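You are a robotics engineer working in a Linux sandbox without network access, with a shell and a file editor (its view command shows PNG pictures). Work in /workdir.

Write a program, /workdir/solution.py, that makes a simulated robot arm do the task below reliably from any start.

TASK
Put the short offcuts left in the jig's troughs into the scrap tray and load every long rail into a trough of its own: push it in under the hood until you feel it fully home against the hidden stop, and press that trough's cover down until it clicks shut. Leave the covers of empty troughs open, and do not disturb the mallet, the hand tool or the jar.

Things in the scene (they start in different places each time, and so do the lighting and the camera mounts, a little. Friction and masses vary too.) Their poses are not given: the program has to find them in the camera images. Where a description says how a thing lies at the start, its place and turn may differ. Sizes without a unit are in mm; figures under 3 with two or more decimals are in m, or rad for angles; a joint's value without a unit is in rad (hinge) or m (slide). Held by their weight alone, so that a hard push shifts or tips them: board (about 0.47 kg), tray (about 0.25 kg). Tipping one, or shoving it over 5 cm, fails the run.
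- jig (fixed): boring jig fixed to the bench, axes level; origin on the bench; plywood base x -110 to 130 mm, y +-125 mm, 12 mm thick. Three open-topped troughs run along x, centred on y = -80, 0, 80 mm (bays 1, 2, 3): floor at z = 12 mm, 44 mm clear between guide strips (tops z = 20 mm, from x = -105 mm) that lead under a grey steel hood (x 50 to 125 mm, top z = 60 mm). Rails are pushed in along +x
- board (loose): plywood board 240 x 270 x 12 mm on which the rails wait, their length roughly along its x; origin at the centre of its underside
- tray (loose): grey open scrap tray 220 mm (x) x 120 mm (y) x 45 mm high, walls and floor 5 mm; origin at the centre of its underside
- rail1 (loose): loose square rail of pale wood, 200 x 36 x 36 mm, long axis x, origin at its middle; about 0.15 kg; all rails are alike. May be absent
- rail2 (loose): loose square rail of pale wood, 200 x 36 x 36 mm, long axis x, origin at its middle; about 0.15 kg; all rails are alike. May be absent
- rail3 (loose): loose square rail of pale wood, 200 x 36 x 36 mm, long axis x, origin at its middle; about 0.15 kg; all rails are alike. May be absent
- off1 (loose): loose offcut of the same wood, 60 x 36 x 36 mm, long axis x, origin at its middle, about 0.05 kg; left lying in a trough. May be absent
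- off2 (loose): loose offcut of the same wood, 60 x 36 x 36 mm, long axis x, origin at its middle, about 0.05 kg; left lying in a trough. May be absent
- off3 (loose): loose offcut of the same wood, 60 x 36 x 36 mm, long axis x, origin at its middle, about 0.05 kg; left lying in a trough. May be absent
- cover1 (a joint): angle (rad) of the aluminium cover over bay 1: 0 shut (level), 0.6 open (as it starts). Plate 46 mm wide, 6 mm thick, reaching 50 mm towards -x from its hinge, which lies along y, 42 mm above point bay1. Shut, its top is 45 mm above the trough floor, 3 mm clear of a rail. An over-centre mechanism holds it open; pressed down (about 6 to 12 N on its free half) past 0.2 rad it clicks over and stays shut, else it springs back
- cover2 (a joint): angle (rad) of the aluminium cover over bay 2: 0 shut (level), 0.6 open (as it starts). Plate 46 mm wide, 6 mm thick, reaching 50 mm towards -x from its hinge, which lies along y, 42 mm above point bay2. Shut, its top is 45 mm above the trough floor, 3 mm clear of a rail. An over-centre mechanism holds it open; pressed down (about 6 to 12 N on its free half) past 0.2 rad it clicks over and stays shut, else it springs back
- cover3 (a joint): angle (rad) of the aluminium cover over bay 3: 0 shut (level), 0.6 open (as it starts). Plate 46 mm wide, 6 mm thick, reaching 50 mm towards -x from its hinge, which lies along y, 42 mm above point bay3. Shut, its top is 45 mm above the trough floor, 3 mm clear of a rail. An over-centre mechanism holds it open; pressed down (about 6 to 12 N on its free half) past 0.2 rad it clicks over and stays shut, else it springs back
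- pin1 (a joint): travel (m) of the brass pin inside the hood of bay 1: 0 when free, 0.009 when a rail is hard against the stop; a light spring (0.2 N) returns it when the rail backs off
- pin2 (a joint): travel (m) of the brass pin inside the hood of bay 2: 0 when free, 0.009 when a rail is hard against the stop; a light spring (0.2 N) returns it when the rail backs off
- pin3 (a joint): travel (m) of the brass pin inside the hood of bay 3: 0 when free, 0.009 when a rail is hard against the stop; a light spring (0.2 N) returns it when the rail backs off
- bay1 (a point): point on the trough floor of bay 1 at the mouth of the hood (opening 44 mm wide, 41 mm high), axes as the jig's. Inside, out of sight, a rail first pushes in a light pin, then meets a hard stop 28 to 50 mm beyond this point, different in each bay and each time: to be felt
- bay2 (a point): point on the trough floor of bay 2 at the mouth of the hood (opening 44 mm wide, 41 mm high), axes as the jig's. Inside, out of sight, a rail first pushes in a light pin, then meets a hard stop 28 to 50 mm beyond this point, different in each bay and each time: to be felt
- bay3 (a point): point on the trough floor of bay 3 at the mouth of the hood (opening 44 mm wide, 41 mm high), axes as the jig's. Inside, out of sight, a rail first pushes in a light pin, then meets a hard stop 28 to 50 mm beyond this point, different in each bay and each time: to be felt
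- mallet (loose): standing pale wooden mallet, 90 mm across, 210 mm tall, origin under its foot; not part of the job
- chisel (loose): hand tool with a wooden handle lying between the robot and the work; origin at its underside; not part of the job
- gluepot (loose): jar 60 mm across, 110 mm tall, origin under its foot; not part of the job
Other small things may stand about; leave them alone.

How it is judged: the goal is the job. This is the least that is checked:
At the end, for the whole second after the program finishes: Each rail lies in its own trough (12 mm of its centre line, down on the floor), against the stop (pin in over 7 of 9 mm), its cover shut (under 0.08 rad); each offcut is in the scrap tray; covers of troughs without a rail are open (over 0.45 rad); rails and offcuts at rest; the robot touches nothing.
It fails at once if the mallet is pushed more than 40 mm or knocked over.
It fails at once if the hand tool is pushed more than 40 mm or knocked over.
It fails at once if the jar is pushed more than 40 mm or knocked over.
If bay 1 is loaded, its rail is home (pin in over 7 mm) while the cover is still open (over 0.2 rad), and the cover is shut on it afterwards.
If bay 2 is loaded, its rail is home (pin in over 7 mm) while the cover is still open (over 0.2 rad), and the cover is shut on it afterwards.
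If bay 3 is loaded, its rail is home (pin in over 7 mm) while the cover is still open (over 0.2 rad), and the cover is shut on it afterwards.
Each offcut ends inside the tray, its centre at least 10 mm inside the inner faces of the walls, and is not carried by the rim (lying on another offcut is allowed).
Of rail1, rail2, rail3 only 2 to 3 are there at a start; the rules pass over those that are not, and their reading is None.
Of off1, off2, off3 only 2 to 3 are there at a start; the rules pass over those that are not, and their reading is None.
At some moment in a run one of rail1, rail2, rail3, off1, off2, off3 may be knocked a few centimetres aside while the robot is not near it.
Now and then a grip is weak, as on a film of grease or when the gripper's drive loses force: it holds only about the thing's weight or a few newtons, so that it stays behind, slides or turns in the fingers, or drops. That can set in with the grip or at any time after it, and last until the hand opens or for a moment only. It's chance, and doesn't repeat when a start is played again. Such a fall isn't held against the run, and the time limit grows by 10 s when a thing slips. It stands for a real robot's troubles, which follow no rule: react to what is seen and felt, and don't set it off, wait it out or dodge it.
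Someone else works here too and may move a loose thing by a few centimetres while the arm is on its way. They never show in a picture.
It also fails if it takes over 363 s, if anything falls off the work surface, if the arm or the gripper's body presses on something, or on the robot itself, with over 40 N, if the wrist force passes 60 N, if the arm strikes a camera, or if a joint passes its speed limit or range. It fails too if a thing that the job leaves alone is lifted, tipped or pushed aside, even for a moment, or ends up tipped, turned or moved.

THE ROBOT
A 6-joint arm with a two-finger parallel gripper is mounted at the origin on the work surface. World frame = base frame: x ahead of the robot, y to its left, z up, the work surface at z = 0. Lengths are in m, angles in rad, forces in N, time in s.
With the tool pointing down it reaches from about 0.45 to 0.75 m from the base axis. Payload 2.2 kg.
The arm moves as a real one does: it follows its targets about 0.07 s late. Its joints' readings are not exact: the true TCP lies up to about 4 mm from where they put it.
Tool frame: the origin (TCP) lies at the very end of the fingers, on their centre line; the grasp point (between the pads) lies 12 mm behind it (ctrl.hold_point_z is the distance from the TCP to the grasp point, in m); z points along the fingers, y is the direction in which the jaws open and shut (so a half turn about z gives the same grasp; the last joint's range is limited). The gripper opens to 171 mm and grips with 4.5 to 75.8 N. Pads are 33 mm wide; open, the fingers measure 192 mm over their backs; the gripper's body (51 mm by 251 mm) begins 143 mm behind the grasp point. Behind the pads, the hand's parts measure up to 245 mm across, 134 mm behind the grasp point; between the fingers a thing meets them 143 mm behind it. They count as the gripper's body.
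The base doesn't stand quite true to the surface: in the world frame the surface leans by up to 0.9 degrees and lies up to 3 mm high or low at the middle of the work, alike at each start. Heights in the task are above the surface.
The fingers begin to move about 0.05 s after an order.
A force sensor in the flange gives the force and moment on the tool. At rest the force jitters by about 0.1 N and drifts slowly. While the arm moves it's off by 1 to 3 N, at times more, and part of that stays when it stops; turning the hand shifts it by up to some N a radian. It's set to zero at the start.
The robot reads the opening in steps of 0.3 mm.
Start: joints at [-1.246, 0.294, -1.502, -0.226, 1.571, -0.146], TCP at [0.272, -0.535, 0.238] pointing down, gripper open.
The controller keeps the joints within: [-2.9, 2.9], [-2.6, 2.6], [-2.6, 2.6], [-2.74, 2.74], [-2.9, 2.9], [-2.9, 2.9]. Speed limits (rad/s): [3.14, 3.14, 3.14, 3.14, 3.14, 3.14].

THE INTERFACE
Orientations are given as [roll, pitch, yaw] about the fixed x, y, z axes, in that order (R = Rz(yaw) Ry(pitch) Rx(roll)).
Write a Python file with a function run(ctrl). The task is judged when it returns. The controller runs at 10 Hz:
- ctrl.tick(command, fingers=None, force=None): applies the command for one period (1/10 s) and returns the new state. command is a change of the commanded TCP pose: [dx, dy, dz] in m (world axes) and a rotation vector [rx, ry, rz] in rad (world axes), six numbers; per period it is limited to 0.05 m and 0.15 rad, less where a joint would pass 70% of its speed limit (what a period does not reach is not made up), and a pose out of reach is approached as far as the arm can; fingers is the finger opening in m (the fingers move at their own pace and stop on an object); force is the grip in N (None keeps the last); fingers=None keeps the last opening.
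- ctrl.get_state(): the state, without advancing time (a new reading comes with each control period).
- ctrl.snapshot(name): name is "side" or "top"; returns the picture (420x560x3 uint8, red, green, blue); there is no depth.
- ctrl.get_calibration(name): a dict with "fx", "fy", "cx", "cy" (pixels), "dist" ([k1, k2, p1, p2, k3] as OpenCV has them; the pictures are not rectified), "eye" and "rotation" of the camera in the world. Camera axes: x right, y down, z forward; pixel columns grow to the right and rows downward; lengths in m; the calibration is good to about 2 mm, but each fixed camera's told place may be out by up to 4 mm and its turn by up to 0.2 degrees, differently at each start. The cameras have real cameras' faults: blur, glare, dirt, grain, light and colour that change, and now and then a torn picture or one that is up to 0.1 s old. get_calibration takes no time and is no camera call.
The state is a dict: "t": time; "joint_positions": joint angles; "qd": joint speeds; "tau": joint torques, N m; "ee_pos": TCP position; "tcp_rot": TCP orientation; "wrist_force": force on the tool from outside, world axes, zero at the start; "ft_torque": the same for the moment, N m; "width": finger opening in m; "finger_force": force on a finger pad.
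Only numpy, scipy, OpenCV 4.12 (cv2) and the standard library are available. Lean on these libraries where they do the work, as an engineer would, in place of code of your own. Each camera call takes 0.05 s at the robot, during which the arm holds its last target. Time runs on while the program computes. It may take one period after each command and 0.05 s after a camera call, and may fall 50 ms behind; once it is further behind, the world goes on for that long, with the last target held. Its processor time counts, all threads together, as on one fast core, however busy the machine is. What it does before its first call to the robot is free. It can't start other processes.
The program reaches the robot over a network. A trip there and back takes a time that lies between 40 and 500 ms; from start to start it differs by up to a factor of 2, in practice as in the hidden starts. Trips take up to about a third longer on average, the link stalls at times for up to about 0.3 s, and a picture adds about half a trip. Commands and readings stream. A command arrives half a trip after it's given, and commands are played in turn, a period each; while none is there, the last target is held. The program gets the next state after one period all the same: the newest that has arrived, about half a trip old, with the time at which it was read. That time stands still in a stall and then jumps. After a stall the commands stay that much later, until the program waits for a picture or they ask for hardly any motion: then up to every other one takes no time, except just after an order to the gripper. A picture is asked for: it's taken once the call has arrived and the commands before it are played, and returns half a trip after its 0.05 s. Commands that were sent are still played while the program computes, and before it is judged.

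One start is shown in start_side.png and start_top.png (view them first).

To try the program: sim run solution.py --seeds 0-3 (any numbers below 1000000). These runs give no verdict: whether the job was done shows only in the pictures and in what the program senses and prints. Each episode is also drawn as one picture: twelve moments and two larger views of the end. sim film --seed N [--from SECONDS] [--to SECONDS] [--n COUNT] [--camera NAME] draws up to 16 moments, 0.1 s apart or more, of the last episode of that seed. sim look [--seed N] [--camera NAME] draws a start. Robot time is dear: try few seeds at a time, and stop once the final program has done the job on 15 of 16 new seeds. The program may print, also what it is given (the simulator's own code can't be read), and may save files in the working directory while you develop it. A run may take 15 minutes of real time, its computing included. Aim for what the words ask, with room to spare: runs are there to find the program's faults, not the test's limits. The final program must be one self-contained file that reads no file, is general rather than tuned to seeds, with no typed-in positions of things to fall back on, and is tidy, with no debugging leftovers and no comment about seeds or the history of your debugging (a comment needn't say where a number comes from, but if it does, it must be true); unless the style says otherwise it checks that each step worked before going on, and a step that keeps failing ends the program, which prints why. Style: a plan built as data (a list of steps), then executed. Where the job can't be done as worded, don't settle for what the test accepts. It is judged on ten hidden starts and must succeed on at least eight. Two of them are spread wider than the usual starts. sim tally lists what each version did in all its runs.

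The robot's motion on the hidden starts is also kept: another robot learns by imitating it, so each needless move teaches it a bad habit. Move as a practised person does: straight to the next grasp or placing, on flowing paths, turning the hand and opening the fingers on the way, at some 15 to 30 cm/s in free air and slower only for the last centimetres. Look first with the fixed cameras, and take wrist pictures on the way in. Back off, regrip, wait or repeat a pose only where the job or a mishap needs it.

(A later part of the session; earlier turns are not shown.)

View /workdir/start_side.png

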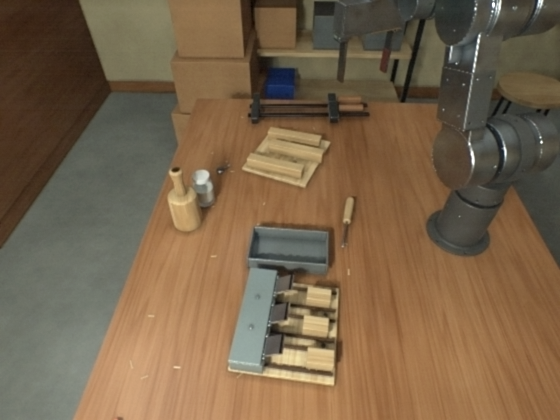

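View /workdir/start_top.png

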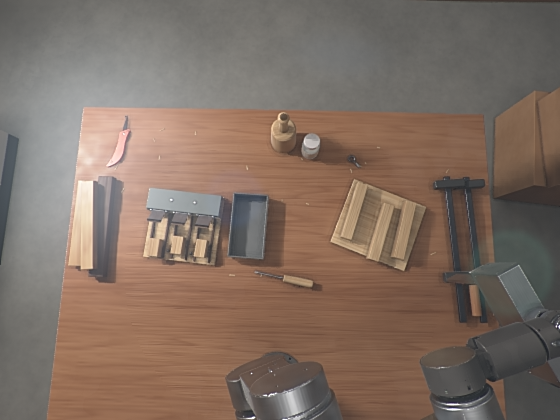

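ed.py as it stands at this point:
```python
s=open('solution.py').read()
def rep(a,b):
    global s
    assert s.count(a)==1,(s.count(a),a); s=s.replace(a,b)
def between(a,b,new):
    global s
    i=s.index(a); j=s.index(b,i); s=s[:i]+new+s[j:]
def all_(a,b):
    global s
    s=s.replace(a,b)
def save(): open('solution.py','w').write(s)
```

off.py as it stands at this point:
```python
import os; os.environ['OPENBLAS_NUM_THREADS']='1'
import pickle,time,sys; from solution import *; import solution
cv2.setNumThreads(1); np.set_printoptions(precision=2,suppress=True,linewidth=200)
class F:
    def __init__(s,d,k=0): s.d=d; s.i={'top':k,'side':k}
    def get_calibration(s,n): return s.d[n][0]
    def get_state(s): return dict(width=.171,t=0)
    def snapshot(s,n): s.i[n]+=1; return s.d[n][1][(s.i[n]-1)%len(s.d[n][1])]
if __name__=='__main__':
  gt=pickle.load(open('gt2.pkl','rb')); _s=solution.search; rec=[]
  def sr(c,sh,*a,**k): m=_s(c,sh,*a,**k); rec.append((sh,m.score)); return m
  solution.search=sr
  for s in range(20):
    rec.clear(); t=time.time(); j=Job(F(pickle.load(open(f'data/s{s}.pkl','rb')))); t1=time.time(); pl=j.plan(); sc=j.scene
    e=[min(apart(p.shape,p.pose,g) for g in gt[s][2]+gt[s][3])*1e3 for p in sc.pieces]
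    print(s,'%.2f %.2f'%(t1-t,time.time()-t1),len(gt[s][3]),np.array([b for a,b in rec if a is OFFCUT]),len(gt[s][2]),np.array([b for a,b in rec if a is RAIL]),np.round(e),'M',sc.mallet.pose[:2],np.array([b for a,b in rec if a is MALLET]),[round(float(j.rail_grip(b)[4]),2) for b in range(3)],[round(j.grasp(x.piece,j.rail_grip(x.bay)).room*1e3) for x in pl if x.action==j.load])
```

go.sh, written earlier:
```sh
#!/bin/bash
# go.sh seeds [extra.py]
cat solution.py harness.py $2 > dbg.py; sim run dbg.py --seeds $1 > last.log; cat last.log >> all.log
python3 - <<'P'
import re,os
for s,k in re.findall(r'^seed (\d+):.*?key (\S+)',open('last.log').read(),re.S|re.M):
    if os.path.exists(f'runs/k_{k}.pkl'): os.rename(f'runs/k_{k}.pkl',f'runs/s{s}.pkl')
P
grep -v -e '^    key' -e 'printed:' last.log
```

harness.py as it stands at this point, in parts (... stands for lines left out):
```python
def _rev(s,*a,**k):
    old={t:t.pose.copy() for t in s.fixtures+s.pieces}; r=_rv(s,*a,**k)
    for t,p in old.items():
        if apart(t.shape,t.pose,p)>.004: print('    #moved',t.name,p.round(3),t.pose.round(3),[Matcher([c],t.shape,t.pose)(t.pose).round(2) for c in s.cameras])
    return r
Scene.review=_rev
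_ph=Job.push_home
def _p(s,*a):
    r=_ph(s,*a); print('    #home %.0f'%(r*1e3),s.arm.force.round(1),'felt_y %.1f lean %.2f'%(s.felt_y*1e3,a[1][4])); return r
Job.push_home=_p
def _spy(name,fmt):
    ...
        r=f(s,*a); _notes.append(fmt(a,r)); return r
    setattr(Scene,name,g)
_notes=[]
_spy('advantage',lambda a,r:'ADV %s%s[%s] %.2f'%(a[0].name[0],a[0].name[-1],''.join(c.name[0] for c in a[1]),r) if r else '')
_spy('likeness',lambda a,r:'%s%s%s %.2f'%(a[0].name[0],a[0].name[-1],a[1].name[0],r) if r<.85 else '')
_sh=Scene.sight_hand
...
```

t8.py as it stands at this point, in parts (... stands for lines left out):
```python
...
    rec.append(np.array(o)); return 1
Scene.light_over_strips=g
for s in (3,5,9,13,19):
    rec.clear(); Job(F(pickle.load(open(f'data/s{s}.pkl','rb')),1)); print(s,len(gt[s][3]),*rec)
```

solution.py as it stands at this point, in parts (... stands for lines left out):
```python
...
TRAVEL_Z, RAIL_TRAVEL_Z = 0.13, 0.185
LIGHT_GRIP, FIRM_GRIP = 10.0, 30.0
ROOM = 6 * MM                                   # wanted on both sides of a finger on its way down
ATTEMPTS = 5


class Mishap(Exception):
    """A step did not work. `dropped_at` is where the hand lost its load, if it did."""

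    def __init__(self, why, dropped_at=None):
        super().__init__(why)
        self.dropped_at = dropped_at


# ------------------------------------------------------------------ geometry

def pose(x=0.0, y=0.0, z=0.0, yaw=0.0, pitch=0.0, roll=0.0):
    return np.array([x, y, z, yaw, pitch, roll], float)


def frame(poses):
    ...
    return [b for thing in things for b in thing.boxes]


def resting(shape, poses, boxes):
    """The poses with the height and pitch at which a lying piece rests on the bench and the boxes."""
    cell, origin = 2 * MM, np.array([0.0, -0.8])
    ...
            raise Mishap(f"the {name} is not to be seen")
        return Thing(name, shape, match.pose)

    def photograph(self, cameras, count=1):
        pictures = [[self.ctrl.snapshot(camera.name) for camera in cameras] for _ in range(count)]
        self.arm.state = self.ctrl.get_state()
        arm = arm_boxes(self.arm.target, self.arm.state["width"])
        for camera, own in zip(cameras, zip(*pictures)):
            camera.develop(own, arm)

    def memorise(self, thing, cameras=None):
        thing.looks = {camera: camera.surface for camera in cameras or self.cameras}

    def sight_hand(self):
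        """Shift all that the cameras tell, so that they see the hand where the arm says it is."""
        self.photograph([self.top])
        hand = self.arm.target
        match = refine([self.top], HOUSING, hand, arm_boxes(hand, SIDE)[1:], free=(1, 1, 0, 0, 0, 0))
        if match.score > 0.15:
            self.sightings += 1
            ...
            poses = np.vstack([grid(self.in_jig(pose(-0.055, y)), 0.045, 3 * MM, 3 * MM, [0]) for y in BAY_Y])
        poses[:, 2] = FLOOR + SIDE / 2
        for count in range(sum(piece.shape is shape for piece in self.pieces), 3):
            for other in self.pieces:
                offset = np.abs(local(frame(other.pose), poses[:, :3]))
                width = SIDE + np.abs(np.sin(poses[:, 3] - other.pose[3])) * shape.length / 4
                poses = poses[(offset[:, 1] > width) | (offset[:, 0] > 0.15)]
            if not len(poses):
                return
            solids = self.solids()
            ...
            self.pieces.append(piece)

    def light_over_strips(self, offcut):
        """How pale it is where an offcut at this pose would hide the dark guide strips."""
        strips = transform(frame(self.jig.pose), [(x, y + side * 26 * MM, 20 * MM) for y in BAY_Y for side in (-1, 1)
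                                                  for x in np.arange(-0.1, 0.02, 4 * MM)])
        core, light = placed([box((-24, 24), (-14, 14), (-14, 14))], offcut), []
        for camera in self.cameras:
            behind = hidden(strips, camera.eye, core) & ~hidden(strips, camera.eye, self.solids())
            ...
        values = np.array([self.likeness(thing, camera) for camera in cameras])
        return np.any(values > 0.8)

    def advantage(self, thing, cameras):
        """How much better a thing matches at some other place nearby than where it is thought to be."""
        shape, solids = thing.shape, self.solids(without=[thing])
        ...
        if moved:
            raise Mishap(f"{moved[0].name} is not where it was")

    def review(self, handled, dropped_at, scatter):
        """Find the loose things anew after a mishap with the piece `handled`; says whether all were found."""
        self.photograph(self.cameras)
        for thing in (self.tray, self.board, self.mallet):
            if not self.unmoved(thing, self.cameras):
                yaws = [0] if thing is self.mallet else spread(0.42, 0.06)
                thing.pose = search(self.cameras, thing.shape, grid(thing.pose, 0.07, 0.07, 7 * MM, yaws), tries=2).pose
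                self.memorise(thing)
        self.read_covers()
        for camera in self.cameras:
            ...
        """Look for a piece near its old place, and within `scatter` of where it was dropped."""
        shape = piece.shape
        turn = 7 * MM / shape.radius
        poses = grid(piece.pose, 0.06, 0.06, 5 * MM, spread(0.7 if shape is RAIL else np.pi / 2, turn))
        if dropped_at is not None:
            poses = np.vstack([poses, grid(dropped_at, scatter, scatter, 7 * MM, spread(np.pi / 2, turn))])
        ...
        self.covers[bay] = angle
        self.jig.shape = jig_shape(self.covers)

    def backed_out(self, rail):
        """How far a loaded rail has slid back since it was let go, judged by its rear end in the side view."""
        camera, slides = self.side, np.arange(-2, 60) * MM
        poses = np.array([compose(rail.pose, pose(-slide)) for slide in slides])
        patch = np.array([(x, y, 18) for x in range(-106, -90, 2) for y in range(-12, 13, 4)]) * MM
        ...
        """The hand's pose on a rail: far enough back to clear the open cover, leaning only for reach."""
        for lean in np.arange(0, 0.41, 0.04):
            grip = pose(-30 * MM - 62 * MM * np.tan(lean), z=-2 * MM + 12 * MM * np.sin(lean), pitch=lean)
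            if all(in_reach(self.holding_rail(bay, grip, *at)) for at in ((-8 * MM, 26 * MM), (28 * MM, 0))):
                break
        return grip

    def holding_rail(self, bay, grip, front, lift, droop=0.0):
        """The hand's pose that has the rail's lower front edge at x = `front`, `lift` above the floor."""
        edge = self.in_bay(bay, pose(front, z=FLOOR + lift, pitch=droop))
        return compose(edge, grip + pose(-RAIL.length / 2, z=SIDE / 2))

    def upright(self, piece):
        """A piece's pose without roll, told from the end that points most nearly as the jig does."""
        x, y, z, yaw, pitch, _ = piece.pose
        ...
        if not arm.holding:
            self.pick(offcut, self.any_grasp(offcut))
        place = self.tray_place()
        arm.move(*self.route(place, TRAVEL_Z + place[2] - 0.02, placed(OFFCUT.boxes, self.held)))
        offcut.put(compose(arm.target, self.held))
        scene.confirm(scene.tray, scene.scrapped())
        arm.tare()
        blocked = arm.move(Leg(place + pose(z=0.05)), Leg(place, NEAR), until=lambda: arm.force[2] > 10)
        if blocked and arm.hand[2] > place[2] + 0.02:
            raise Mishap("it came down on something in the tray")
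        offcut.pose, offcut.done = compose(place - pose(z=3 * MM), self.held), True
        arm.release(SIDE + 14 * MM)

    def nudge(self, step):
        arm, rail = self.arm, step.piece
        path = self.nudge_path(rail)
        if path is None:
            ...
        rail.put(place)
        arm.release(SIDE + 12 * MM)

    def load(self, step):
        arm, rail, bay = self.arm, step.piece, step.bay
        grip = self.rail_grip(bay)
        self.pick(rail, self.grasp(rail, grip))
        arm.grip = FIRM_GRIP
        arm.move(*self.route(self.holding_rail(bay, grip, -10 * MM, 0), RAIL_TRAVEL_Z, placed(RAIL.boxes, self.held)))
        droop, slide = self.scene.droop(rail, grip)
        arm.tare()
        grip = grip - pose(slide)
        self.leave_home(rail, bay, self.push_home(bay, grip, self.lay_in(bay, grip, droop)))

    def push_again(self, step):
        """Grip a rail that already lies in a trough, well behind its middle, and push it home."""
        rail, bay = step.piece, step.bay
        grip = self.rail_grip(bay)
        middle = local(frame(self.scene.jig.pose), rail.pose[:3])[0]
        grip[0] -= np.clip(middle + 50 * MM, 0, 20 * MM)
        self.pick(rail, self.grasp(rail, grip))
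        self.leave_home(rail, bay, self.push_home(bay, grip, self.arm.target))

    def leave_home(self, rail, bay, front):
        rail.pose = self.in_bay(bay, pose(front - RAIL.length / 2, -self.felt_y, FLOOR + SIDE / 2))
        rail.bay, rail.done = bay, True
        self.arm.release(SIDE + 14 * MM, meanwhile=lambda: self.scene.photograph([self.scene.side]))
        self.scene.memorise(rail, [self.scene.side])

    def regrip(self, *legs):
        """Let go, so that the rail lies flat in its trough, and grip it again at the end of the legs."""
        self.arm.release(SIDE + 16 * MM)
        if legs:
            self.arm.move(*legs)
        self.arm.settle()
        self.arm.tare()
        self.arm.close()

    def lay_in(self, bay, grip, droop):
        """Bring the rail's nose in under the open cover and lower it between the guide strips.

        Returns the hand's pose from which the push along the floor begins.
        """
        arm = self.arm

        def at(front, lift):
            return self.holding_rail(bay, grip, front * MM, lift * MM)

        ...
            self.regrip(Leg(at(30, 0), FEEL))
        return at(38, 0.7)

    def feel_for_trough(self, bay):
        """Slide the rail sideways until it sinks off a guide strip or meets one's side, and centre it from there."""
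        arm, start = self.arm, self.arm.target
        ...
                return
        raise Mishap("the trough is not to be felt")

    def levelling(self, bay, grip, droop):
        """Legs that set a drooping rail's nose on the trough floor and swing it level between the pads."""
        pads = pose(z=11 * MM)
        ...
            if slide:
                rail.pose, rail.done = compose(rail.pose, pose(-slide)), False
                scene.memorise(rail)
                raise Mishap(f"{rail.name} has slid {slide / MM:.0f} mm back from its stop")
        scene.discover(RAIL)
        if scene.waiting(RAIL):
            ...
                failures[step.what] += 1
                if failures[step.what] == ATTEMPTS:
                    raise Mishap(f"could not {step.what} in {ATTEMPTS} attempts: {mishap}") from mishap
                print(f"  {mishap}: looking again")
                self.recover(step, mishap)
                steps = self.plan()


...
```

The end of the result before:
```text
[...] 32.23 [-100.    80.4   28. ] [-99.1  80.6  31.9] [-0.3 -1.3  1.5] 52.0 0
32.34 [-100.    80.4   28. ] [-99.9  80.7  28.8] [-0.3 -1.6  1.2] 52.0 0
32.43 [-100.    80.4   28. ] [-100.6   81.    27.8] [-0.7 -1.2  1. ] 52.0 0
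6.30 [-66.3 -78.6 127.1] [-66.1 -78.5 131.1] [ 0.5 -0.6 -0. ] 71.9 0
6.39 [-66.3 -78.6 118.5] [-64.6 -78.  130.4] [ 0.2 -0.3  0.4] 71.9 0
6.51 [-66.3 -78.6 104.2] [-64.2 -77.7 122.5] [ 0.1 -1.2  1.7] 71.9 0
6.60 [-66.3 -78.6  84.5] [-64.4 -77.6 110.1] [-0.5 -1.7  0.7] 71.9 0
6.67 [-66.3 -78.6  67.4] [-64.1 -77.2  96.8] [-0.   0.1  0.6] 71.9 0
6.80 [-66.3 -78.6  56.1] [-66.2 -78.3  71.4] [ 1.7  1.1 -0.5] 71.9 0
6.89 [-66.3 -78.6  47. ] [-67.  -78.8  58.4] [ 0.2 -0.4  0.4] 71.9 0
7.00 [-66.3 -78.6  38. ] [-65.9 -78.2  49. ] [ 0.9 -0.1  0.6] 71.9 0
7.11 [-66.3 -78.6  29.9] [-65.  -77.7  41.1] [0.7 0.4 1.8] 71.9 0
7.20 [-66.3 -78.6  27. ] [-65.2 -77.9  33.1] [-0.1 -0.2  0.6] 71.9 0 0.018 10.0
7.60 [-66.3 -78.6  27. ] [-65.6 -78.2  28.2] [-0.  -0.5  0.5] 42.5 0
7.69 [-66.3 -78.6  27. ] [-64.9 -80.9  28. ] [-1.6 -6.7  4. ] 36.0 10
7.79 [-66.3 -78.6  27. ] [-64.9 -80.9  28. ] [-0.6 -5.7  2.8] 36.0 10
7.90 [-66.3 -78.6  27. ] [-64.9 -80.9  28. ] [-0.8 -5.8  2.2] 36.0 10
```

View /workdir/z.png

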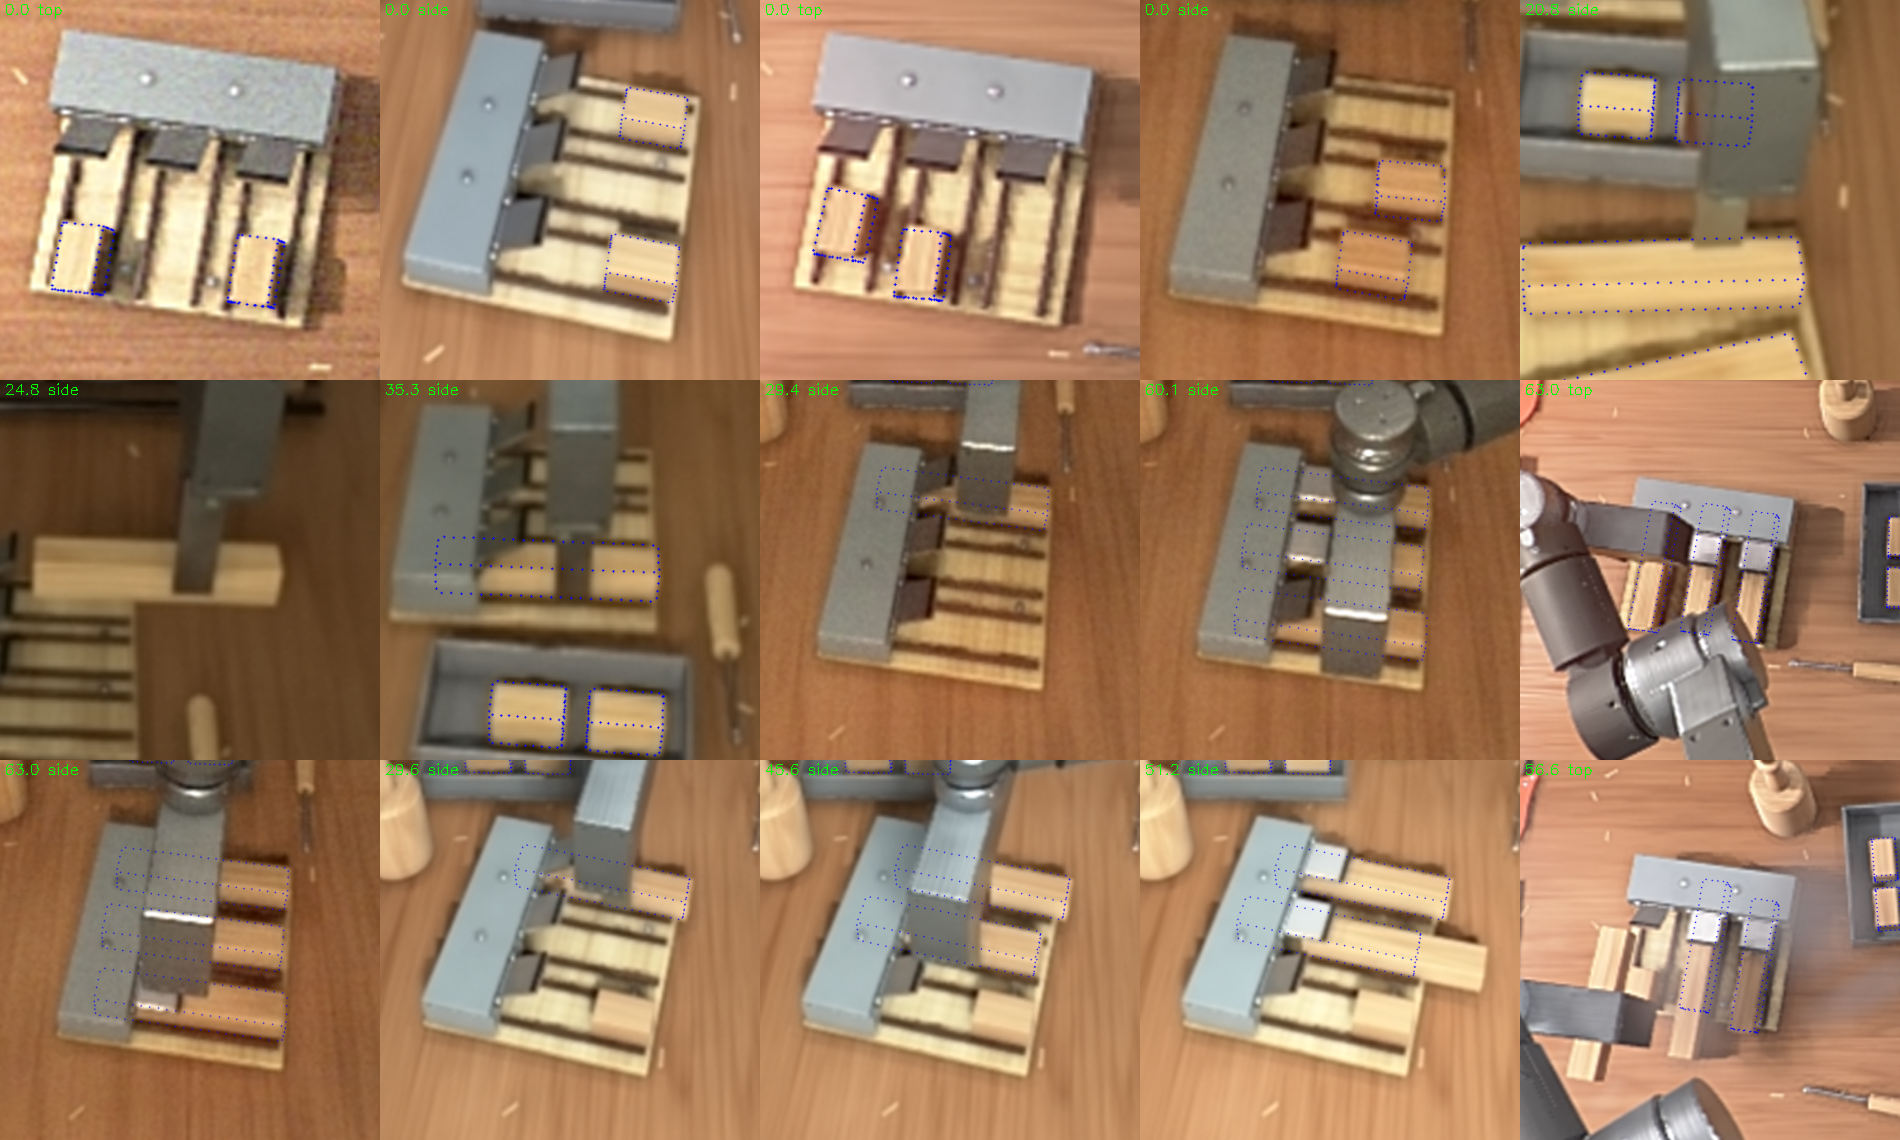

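```bash
cd /workdir; python3 - <<'E'
from ed import *
rep("ROOM = 6","""NOSE_DOWN = 0.17                                # keeps a rail's tail above the hand tool behind the jig
ROOM = 6""")
rep('''ATTEMPTS = 5
''','''ATTEMPTS = 5

# A rail's way in: x of its nose and its height over the trough floor in mm, its pitch, the speed.
WAY_IN = ((-16, 50, NOSE_DOWN, FAST), (-14, 22, NOSE_DOWN, NEAR), (20, 2, NOSE_DOWN, NEAR),
          (50, 0.3, 0.135, 0.06), (67, 0.3, 0.1, 0.05), (74, 0.5, 0.0, 0.06))
''')
between('class Mishap','# ---','''class Mishap(Exception):
    """A step did not work. `dropped_at` is where the hand lost its load, if it did."""

    def __init__(self, why, dropped_at=None):
        super().__init__(why)
        self.dropped_at = dropped_at


class Moved(Mishap):
    """Something has been moved, and its new place is already known."""


''')
between('    def photograph','    def memorise','''    def photograph(self, cameras, count=1):
        pictures = [[self.ctrl.snapshot(camera.name) for camera in cameras] for _ in range(count)]
        self.arm.state = self.ctrl.get_state()
        arm = arm_boxes(self.arm.target, self.arm.state["width"])
        for camera, own in zip(cameras, zip(*pictures)):
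            camera.develop(own, arm)

''')
rep('''        self.photograph([self.top])
        hand = self.arm.target
''','''        self.top.develop([self.ctrl.snapshot(self.top.name)], arm=[])
        hand = self.arm.target
''')
between('''        core, light =''','    def views','''        strips = strips[~hidden(strips, self.side.eye, self.solids())]
        for half in (12, 14, 16, 18):
            behind = hidden(strips, self.side.eye, placed([box((-24, 24), (-half, half), (-half, half))], offcut))
            if behind.sum() > 5:
                u, v = np.round(self.side.project(strips[behind])).astype(int).T
                return self.side.surface[v, u, 3].mean()
        return -1.0

''')
rep("hide the dark guide strips.","hide a dark guide strip from the side camera.")
between('    def advantage','    def review','''    def rival(self, thing, cameras):
        """The best match for a thing at some other place nearby, and its lead over the present place."""
        shape, solids = thing.shape, self.solids(without=[thing])
        poses = grid(thing.pose, 0.063, 0.063, 7 * MM, spread(0.4, 8 * MM / shape.radius)) + thing.pose * pose(pitch=1, roll=1)
        if thing in self.pieces:
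            poses = clear_of(shape, poses, [other for other in self.pieces if other is not thing])
        best = search(cameras, shape, np.vstack([poses, thing.pose]), solids, tries=2)
        if apart(shape, best.pose, thing.pose) < 6 * MM:
            return best, 0.0
        nearby = thing.pose + grid(pose(), 2 * MM, 2 * MM, MM, spread(0.02, 0.02))
        return best, best.score - Matcher(cameras, shape, thing.pose, solids)(nearby).max()

    def confirm(self, thing, neighbours):
        """Check, with one picture if that will do, that a thing and its neighbours have not been moved."""
        views = self.views(thing, self.arm.target, self.arm.state["width"])
        views[self.side] += 0.1
        used, doubtful = [], [thing] + neighbours
        for camera in sorted(self.cameras, key=views.get, reverse=True):
            self.photograph([camera])
            used.append(camera)
            doubtful = [other for other in doubtful if not self.unmoved(other, [camera])]
            if doubtful:
                camera.discount([fixture for fixture in self.fixtures if fixture not in doubtful])
            moved = []
            for other in doubtful:
                best, lead = self.rival(other, used)
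                if other is self.tray and lead > 0.1:
                    self.move_tray(best.pose, used)
                    raise Moved("the tray has been moved")
                vanished = all(self.likeness(other, c) < 0.4 for c in used) and other is thing
                if vanished or lead > (0.02 if other is thing else 0.06):
                    moved.append(other)
            if not moved and not (thing.looks and thing in doubtful):
                return
        if moved:
            raise Mishap(f"{moved[0].name} is not where it was")

    def move_tray(self, new, cameras):
        for offcut in self.scrapped():
            offcut.put(compose(new, compose(inverse(self.tray.pose), offcut.pose)))
        self.tray.pose = new
        self.memorise(self.tray, cameras)

''')
rep('''                thing.pose = search(self.cameras, thing.shape, grid(thing.pose, 0.07, 0.07, 7 * MM, yaws), tries=2).pose
                self.memorise(thing)''','''                new = search(self.cameras, thing.shape, grid(thing.pose, 0.07, 0.07, 7 * MM, yaws), tries=2).pose
                if thing is self.tray:
                    self.move_tray(new, self.cameras)
                thing.pose = new
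                self.memorise(thing)''')
between('''            for other in self.pieces:
                offset''','            if not len(poses)','''            poses = clear_of(shape, poses, self.pieces)
''')
rep('''def resting(''','''def clear_of(shape, poses, pieces):
    """The poses at which a piece of this shape would not plainly run through one of the others."""
    for other in pieces:
        x, y, z = np.abs(local(frame(other.pose), poses[:, :3])).T
        width = SIDE - 4 * MM + np.abs(np.sin(poses[:, 3] - other.pose[3])) * shape.length / 4
        poses = poses[(y > width) | (x > 0.4 * (shape.length + other.shape.length)) | (z > SIDE / 2)]
    return poses


def resting(''')
rep("grid(piece.pose, 0.06, 0.06, 5 * MM,","grid(piece.pose, 0.09, 0.09, 6 * MM,")
rep("np.arange(-2, 60) * MM","np.arange(-2, 95) * MM")
rep('''                raise Mishap(f"{rail.name} has slid''','''                raise Moved(f"{rail.name} has slid''')
rep('''    def backed_out''','''    def seen_front(self, rail, bay):
        """The x in the jig at which the side camera puts the front end of a rail in a trough."""
        fronts = np.arange(20, 106) * MM
        poses = np.array([self.in_jig(pose(front - RAIL.length / 2, BAY_Y[bay], FLOOR + SIDE / 2)) for front in fronts])
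        return fronts[Matcher([self.side], RAIL, poses[-1], self.solids(without=[rail]))(poses).argmax()]

    def backed_out''')
rep('''                print(f"  {mishap}: looking again")
                self.recover(step, mishap)
''','''                print(f"  {mishap}: planning anew")
                if not isinstance(mishap, Moved):
                    self.recover(step, mishap)
''')
rep('''        arm.move(*self.route(place, TRAVEL_Z + place[2] - 0.02, placed(OFFCUT.boxes, self.held)))
        offcut.put(compose(arm.target, self.held))
        scene.confirm(scene.tray, scene.scrapped())
        arm.tare()
        blocked = arm.move(Leg(place + pose(z=0.05)), Leg(place, NEAR), until=lambda: arm.force[2] > 10)
''','''        arm.move(*self.route(place, TRAVEL_Z + place[2] - 0.02, placed(OFFCUT.boxes, self.held)))
        offcut.put(compose(arm.target, self.held))
        try:
            scene.confirm(scene.tray, scene.scrapped())
        except Moved as change:
            print(f"  {change}: following it")
            place = self.tray_place()
        arm.tare()
        blocked = arm.move(Leg(place + pose(z=0.06), blend=0.015), Leg(place, NEAR), until=lambda: arm.force[2] > 10)
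        if blocked and arm.hand[2] <= place[2] + 0.02:
            arm.settle()
''')
rep('''        if blocked and arm.hand[2] <= place[2] + 0.02:
            arm.settle()
''','')
rep('''            if all(in_reach(self.holding_rail(bay, grip, *at)) for at in ((-8 * MM, 26 * MM), (28 * MM, 0))):''','''            if all(in_reach(self.holding_rail(bay, grip, *at[:3])) for at in (*WAY_IN, (30, 0, 0))):''')
between('    def holding_rail','    def upright','''    def holding_rail(self, bay, grip, front, lift, pitch=0.0):
        """The hand's pose that has the rail's lower front edge at x = `front`, `lift` above the floor (in mm)."""
        edge = self.in_bay(bay, pose(front * MM, z=FLOOR + lift * MM, pitch=pitch))
        return compose(edge, grip + pose(-RAIL.length / 2, z=SIDE / 2))

''')
between('    def load(','    def feel_for','''    def load(self, step):
        arm, rail, bay = self.arm, step.piece, step.bay
        grip = self.rail_grip(bay)
        self.pick(rail, self.grasp(rail, grip))
        arm.grip = FIRM_GRIP
        arm.move(*self.route(self.holding_rail(bay, grip, *WAY_IN[0][:3]), RAIL_TRAVEL_Z, placed(RAIL.boxes, self.held)))
        droop, slide = self.scene.droop(rail, grip)
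        grip = grip - pose(slide)
        arm.tare()
        if droop:
            print(f"  the rail hangs {np.degrees(droop):.0f} degrees down: righting it on the trough floor")
            self.right_rail(bay, grip, droop)
        self.push_home(rail, bay, grip, WAY_IN[3:] if droop else WAY_IN)

    def push_again(self, step):
        """Grip a rail that already lies in a trough, well behind its middle, and push it home."""
        rail, bay = step.piece, step.bay
        grip = self.rail_grip(bay)
        middle = local(frame(self.scene.jig.pose), rail.pose[:3])[0]
        grip[0] -= np.clip(middle + 50 * MM, 0, 20 * MM)
        self.pick(rail, self.grasp(rail, grip))
        self.push_home(rail, bay, grip, ())

    def right_rail(self, bay, grip, droop):
        """Set a drooping rail's nose on the trough floor and lower the hand, so that it swings back between the pads."""
        arm, pads, legs = self.arm, pose(z=11 * MM), []
        for angle in np.linspace(droop, 0, 10):
            swung = compose(compose(grip, pads), compose(pose(pitch=-angle), -pads))
            front = np.interp(angle, (0, 0.55), (20, -42))
            legs.append(Leg(self.holding_rail(bay, swung, front, 0, NOSE_DOWN + angle), 0.07, 0.01))
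        arm.grip = LIGHT_GRIP / 2
        if arm.move(Leg(at_height(legs[0].goal, arm.target[2]), NEAR, 0.01), *legs, until=lambda: np.linalg.norm(arm.force) > 16):
            raise Mishap("the rail does not swing back", dropped_at=arm.hand)

    def regrip(self, place):
        """Let go, so that the rail lies flat in its trough, and grip it again with the hand at `place`."""
        self.arm.release(SIDE + 16 * MM)
        self.arm.move(Leg(place, NEAR))
        self.arm.settle()
        self.arm.tare()
        self.arm.close()

''')
between('    def levelling','    def shut','''    def push_home(self, rail, bay, grip, way_in):
        """Take the rail along `way_in` and on through its trough until the stop is felt, and let go of it there."""
        arm, scene = self.arm, self.scene
        limit = PUSH_LIMIT - 62 * MM * np.tan(grip[4])
        rise, regrips = 0.0, 0

        def at(front, lift=0.0, pitch=0.0):
            return self.holding_rail(bay, grip, front, lift + rise, pitch)

        def front_at(hand):
            nose = transform(frame(hand) @ frame(inverse(grip)), [RAIL.length / 2, 0, -SIDE / 2])
            return local(frame(scene.jig.pose), nose)[0] / MM

        arm.grip = LIGHT_GRIP
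        for turn in range(15):
            farthest = (limit + RAIL.length / 2 - grip[0]) / MM
            way = [*(way_in or [(70, 0.3, 0.0, 0.06)]), (farthest, 0.3, 0.0, FEEL)]
            if turn or not way_in:
                way = [point for point in way[:-1] if point[0] > front_at(arm.target)] + way[-1:]
            arm.move(*[Leg(at(*point[:3]), point[3], 0.012 if point[0] < 0 else 4 * MM) for point in way],
                     until=lambda: np.any(np.abs(arm.force) > (8, 8, 14)))
            front = front_at(arm.hand)
            arm.settle()
            back, sideways, up = arm.force * (-1, 1, 1)
            stopped = back > max(7, 0.45 * (abs(sideways) + abs(up)))
            down = max(arm.hand[2], arm.target[2]) < at(front, 3.5)[2]
            if stopped and down and front > 66:
                break
            if regrips > 3 or turn == 14 or (front < 25 and np.linalg.norm(arm.force) > 8):
                raise Mishap("the rail does not go home against its stop")
            if stopped and front > 66:
                self.regrip(at(front - 5))
            elif stopped or (up > 8 and not down):
                print("  the rail is caught on its way in: feeling for the middle of the trough")
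                front = min(front, 30 if stopped else 70)
                arm.move(Leg(at_height(at(front), arm.target[2]), NEAR, 3 * MM), Leg(at(front, 4), FEEL))
                arm.settle()
                self.feel_for_trough(bay)
                self.regrip(at(front))
            elif max(abs(sideways), abs(up)) > 5:
                aside, upward = np.sign([sideways, up]) * (np.abs([sideways, up]) > 5) * (2.5, 1.5)
                self.felt_y, rise = self.felt_y + aside * MM, rise + upward
                arm.move(Leg(compose(arm.target, pose(0, aside * MM, upward * MM)), FEEL))
                arm.settle()
                continue
            elif front_at(arm.target) > farthest - 1:
                print("  no stop felt: gripping the rail again further back")
                grip = grip - pose(50 * MM)
                self.regrip(at(farthest))
            else:
                continue
            way_in, regrips = (), regrips + 1

        arm.release(SIDE + 14 * MM, meanwhile=lambda: scene.photograph([scene.side]))
        if regrips:
            scene.side.discount([scene.jig])
            front = scene.seen_front(rail, bay) / MM
        rail.pose = scene.in_jig(pose(front * MM - RAIL.length / 2, BAY_Y[bay], FLOOR + SIDE / 2))
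        rail.bay, rail.done = bay, front > 66
        scene.memorise(rail, [scene.side])
        if not rail.done:
            raise Moved("the rail has stopped short of home")

''')
save()
h=open('harness.py').read()
h=h.replace("'    #home %.0f'%(r*1e3)","'    #home %.0f'%(local(frame(s.scene.jig.pose),a[0].pose[:3])[0]*1e3+100)").replace("a[1][4])","a[2][4]),'seen %.0f'%(1e3*s.scene.seen_front(*a[:2]))").replace("_spy('advantage'","_spy('rival'").replace("in a[1]),r) if r else","in a[1]),r[1]) if r[1] else").replace("Matcher([c],t.shape,t.pose)(t.pose).round(2)","'%.2f'%Matcher([c],t.shape,t.pose)(t.pose)[0]")
open('harness.py','w').write(h)
E
cat > t8.py <<'E'
from off import *
gt=pickle.load(open('gt2.pkl','rb')); f=Scene.light_over_strips; rec=[]
def g(s,p): r=f(s,p); rec.append(r); return r
Scene.light_over_strips=g
for s in range(20):
    rec.clear(); Job(F(pickle.load(open(f'data/s{s}.pkl','rb')),1)); print(s,len(gt[s][3]),np.array(rec),end=' ; ')
E
python3 t8.py; sim tally | tail -3; ./go.sh 0,3,5,13
```

```text
0 3 [0.86 0.72 0.85] ; 1 2 [ 1.    0.93 -1.08] ; 2 2 [ 0.93  0.95 -1.53] ; 3 2 [ 1.    1.   -0.74] ; 4 2 [ 0.79  0.62 -1.08] ; 5 2 [ 1.    0.95 -1.01] ; 6 3 [0.9  0.9  0.91] ; 7 3 [1.   0.91 0.74] ; 8 2 [ 1.    0.98 -1.5 ] ; 9 2 [ 1.    0.95 -0.86] ; 10 3 [0.99 0.98 0.96] ; 11 2 [0.99 1.  ] ; 12 3 [1.   0.94 1.  ] ; 13 2 [ 1.    1.   -0.81] ; 14 3 [1.   0.97 0.99] ; 15 3 [ 0.87  0.75 -1.62] ; 16 3 [1.   1.   0.99] ; 17 3 [0.89 0.8  1.  ] ; 18 3 [1.   0.75 0.87] ; 19 2 [ 1.    0.83 -1.13] ; version 7, dbg.py: 8 runs, on seeds 4-11; peak wrist force 20 N, highest fall 0 mm, largest shift of a thing to be left alone 1 mm
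version 8, dbg.py: 4 runs, on seeds 0,2-4; peak wrist force 24 N, highest fall 2 mm, largest shift of a thing to be left alone 0 mm
The program as it stands hasn't run.
seed 0: ran (80.03 s, 1.38 s of it while the program computed)
  peaks (forces smoothed over 0.04 s; joint_speed as a share of its limit): {'wrist_N': 23.4, 'joint_speed': 0.48}; upsets: ['rail2 knocked at 56.9 s']
      ~ strip 0.87 strip 0.73 strip 0.84
    0.0 jig [ 0.57  0.27 -0.14] | tray [ 0.68 -0.    0.07] | board [ 0.47 -0.2   0.44] | mallet [ 0.8   0.15 -0.26]
    0.0 put offcut 2 in the tray  ~ hand [-1.3 -3.5]
    11.0 put offcut 1 in the tray  ~ hand [0.3 0.5] ADV o2[s] 0.03
    18.6 put offcut 3 in the tray  ~ hand [-0.2 -0.2] ADV o2[s] 0.04
    27.2 load rail 2 into bay 1
    38.1     #home 81 [-0.1  0.4  1.1] felt_y 0.0 lean 0.00 seen 77
    38.1 shut cover 1
    41.1 load rail 3 into bay 2
    52.8     #home 100 [ 0.4 -0.   1.2] felt_y 0.0 lean 0.00 seen 88
    52.8 shut cover 2
    55.8 load rail 1 into bay 3
    68.0     #home 87 [ 0.1 -0.7  0.5] felt_y 0.0 lean 0.00 seen 84
    68.0 shut cover 3
    71.0 look the work over  ~ cov1 -0.19 cov2 -0.11 cov3 -0.25 back 0 back 0 back 72
    71.0   rail 3 has slid 72 mm back from its stop: planning anew
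    71.0 push rail 3 home in bay 2
    77.2     #home 99 [-0.6 -0.2 -0.4] felt_y 0.0 lean 0.00 seen 88
    77.2 look the work over  ~ cov1 -0.01 cov2 -0.03 cov3 -0.21 back 0 back 0 back 0
    77.2 done
seed 3: ran (62.05 s, 1.32 s of it while the program computed)
  peaks (forces smoothed over 0.04 s; joint_speed as a share of its limit): {'wrist_N': 23.77, 'joint_speed': 0.39}; upsets: ['tray was moved 25 mm at 5.7 s', 'off2 knocked at 35.8 s']
      ~ strip 1.00 strip 1.00 strip -0.68
    0.0 jig [ 0.53 -0.15  0.03] | tray [ 0.52  0.08 -0.02] | board [0.48 0.35 0.15] | mallet [ 0.79  0.02 -0.14]
    0.0 put offcut 2 in the tray  ~ hand [-0.2 -1.7] tys 0.20 ADV ty[s] 0.38
    7.9   the tray has been moved: following it
    9.7 put offcut 1 in the tray  ~ hand [ 0.  -1.3]
    16.6 load rail 3 into bay 3
    27.0     #home 96 [-0.3  0.1  1. ] felt_y 0.0 lean 0.00 seen 94
    27.0 shut cover 3
    29.8 load rail 2 into bay 2
    41.3     #home 95 [0.2 0.2 1.2] felt_y 0.0 lean 0.00 seen 93
    41.3 shut cover 2
    44.2 load rail 1 into bay 1
    56.8     #home 90 [-0.6 -0.6  1.6] felt_y 0.0 lean 0.00 seen 92
    56.8 shut cover 1
    59.7 look the work over  ~ cov1 -0.17 cov2 -0.24 cov3 -0.17 back 0 back 0 back 0
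    59.7 done
seed 5: ran (49.88 s, 1.44 s of it while the program computed)
  peaks (forces smoothed over 0.04 s; joint_speed as a share of its limit): {'wrist_N': 22.06, 'joint_speed': 0.43}
      ~ strip 1.00 strip 0.95 strip -0.68
    0.0 jig [ 0.46 -0.28 -0.05] | tray [ 0.68 -0.04 -0.01] | board [0.6  0.25 0.12] | mallet [ 0.84  0.08 -0.04]
    0.0 put offcut 1 in the tray  ~ hand [ 0.2 -2.9]
    10.3 put offcut 2 in the tray  ~ hand [-0.2 -0.1]
    17.8 load rail 2 into bay 3
    28.7     #home 99 [-2.8 -0.8  0.3] felt_y 0.0 lean 0.00 seen 94
    28.7 shut cover 3
    31.7 load rail 1 into bay 2
    44.1     #home 97 [-2.  -0.8  0.5] felt_y 0.0 lean 0.00 seen 99
    44.1 shut cover 2
    47.1 look the work over  ~ cov1 0.02 cov2 -0.19 cov3 -0.15 back 0 back 0
    47.1 done
seed 13: ran (50.06 s, 1.54 s of it while the program computed)
  peaks (forces smoothed over 0.04 s; joint_speed as a share of its limit): {'wrist_N': 20.03, 'joint_speed': 0.45}; upsets: ['tray was moved 32 mm at 7.1 s']
      ~ strip 1.00 strip 1.00 strip -0.90
    0.0 jig [ 0.43 -0.28 -0.07] | tray [ 0.47 -0.04 -0.08] | board [ 0.58  0.25 -0.41] | mallet [ 0.79  0.03 -0.02]
    0.0 put offcut 1 in the tray  ~ hand [0.6 1.2] tys 0.23 ADV ty[s] 0.18
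    7.9   the tray has been moved: following it
    9.9 put offcut 2 in the tray  ~ hand [-0.2 -1.6] tys 0.72 tys 0.72 ADV o1[s] 0.07 tys 0.72 ADV o1[st] 0.02
    16.9 load rail 2 into bay 2
    28.6     #home 89 [-1.   0.6  0.7] felt_y -0.2 lean 0.00 seen 91
    28.6 shut cover 2
    31.6 load rail 1 into bay 1
    44.2     #home 86 [-1.9  0.1  0.4] felt_y -0.2 lean 0.00 seen 88
    44.2 shut cover 1
    47.2 look the work over  ~ cov1 -0.22 cov2 -0.19 cov3 0.19 back 0 back 0
    47.2 done
seed 0 drawn, picture: /workdir/pics/film_44_0.png
seed 3 drawn, picture: /workdir/pics/film_44_3.png
seed 5 drawn, picture: /workdir/pics/film_44_5.png
seed 13 drawn, picture: /workdir/pics/film_44_13.png
4 run
```

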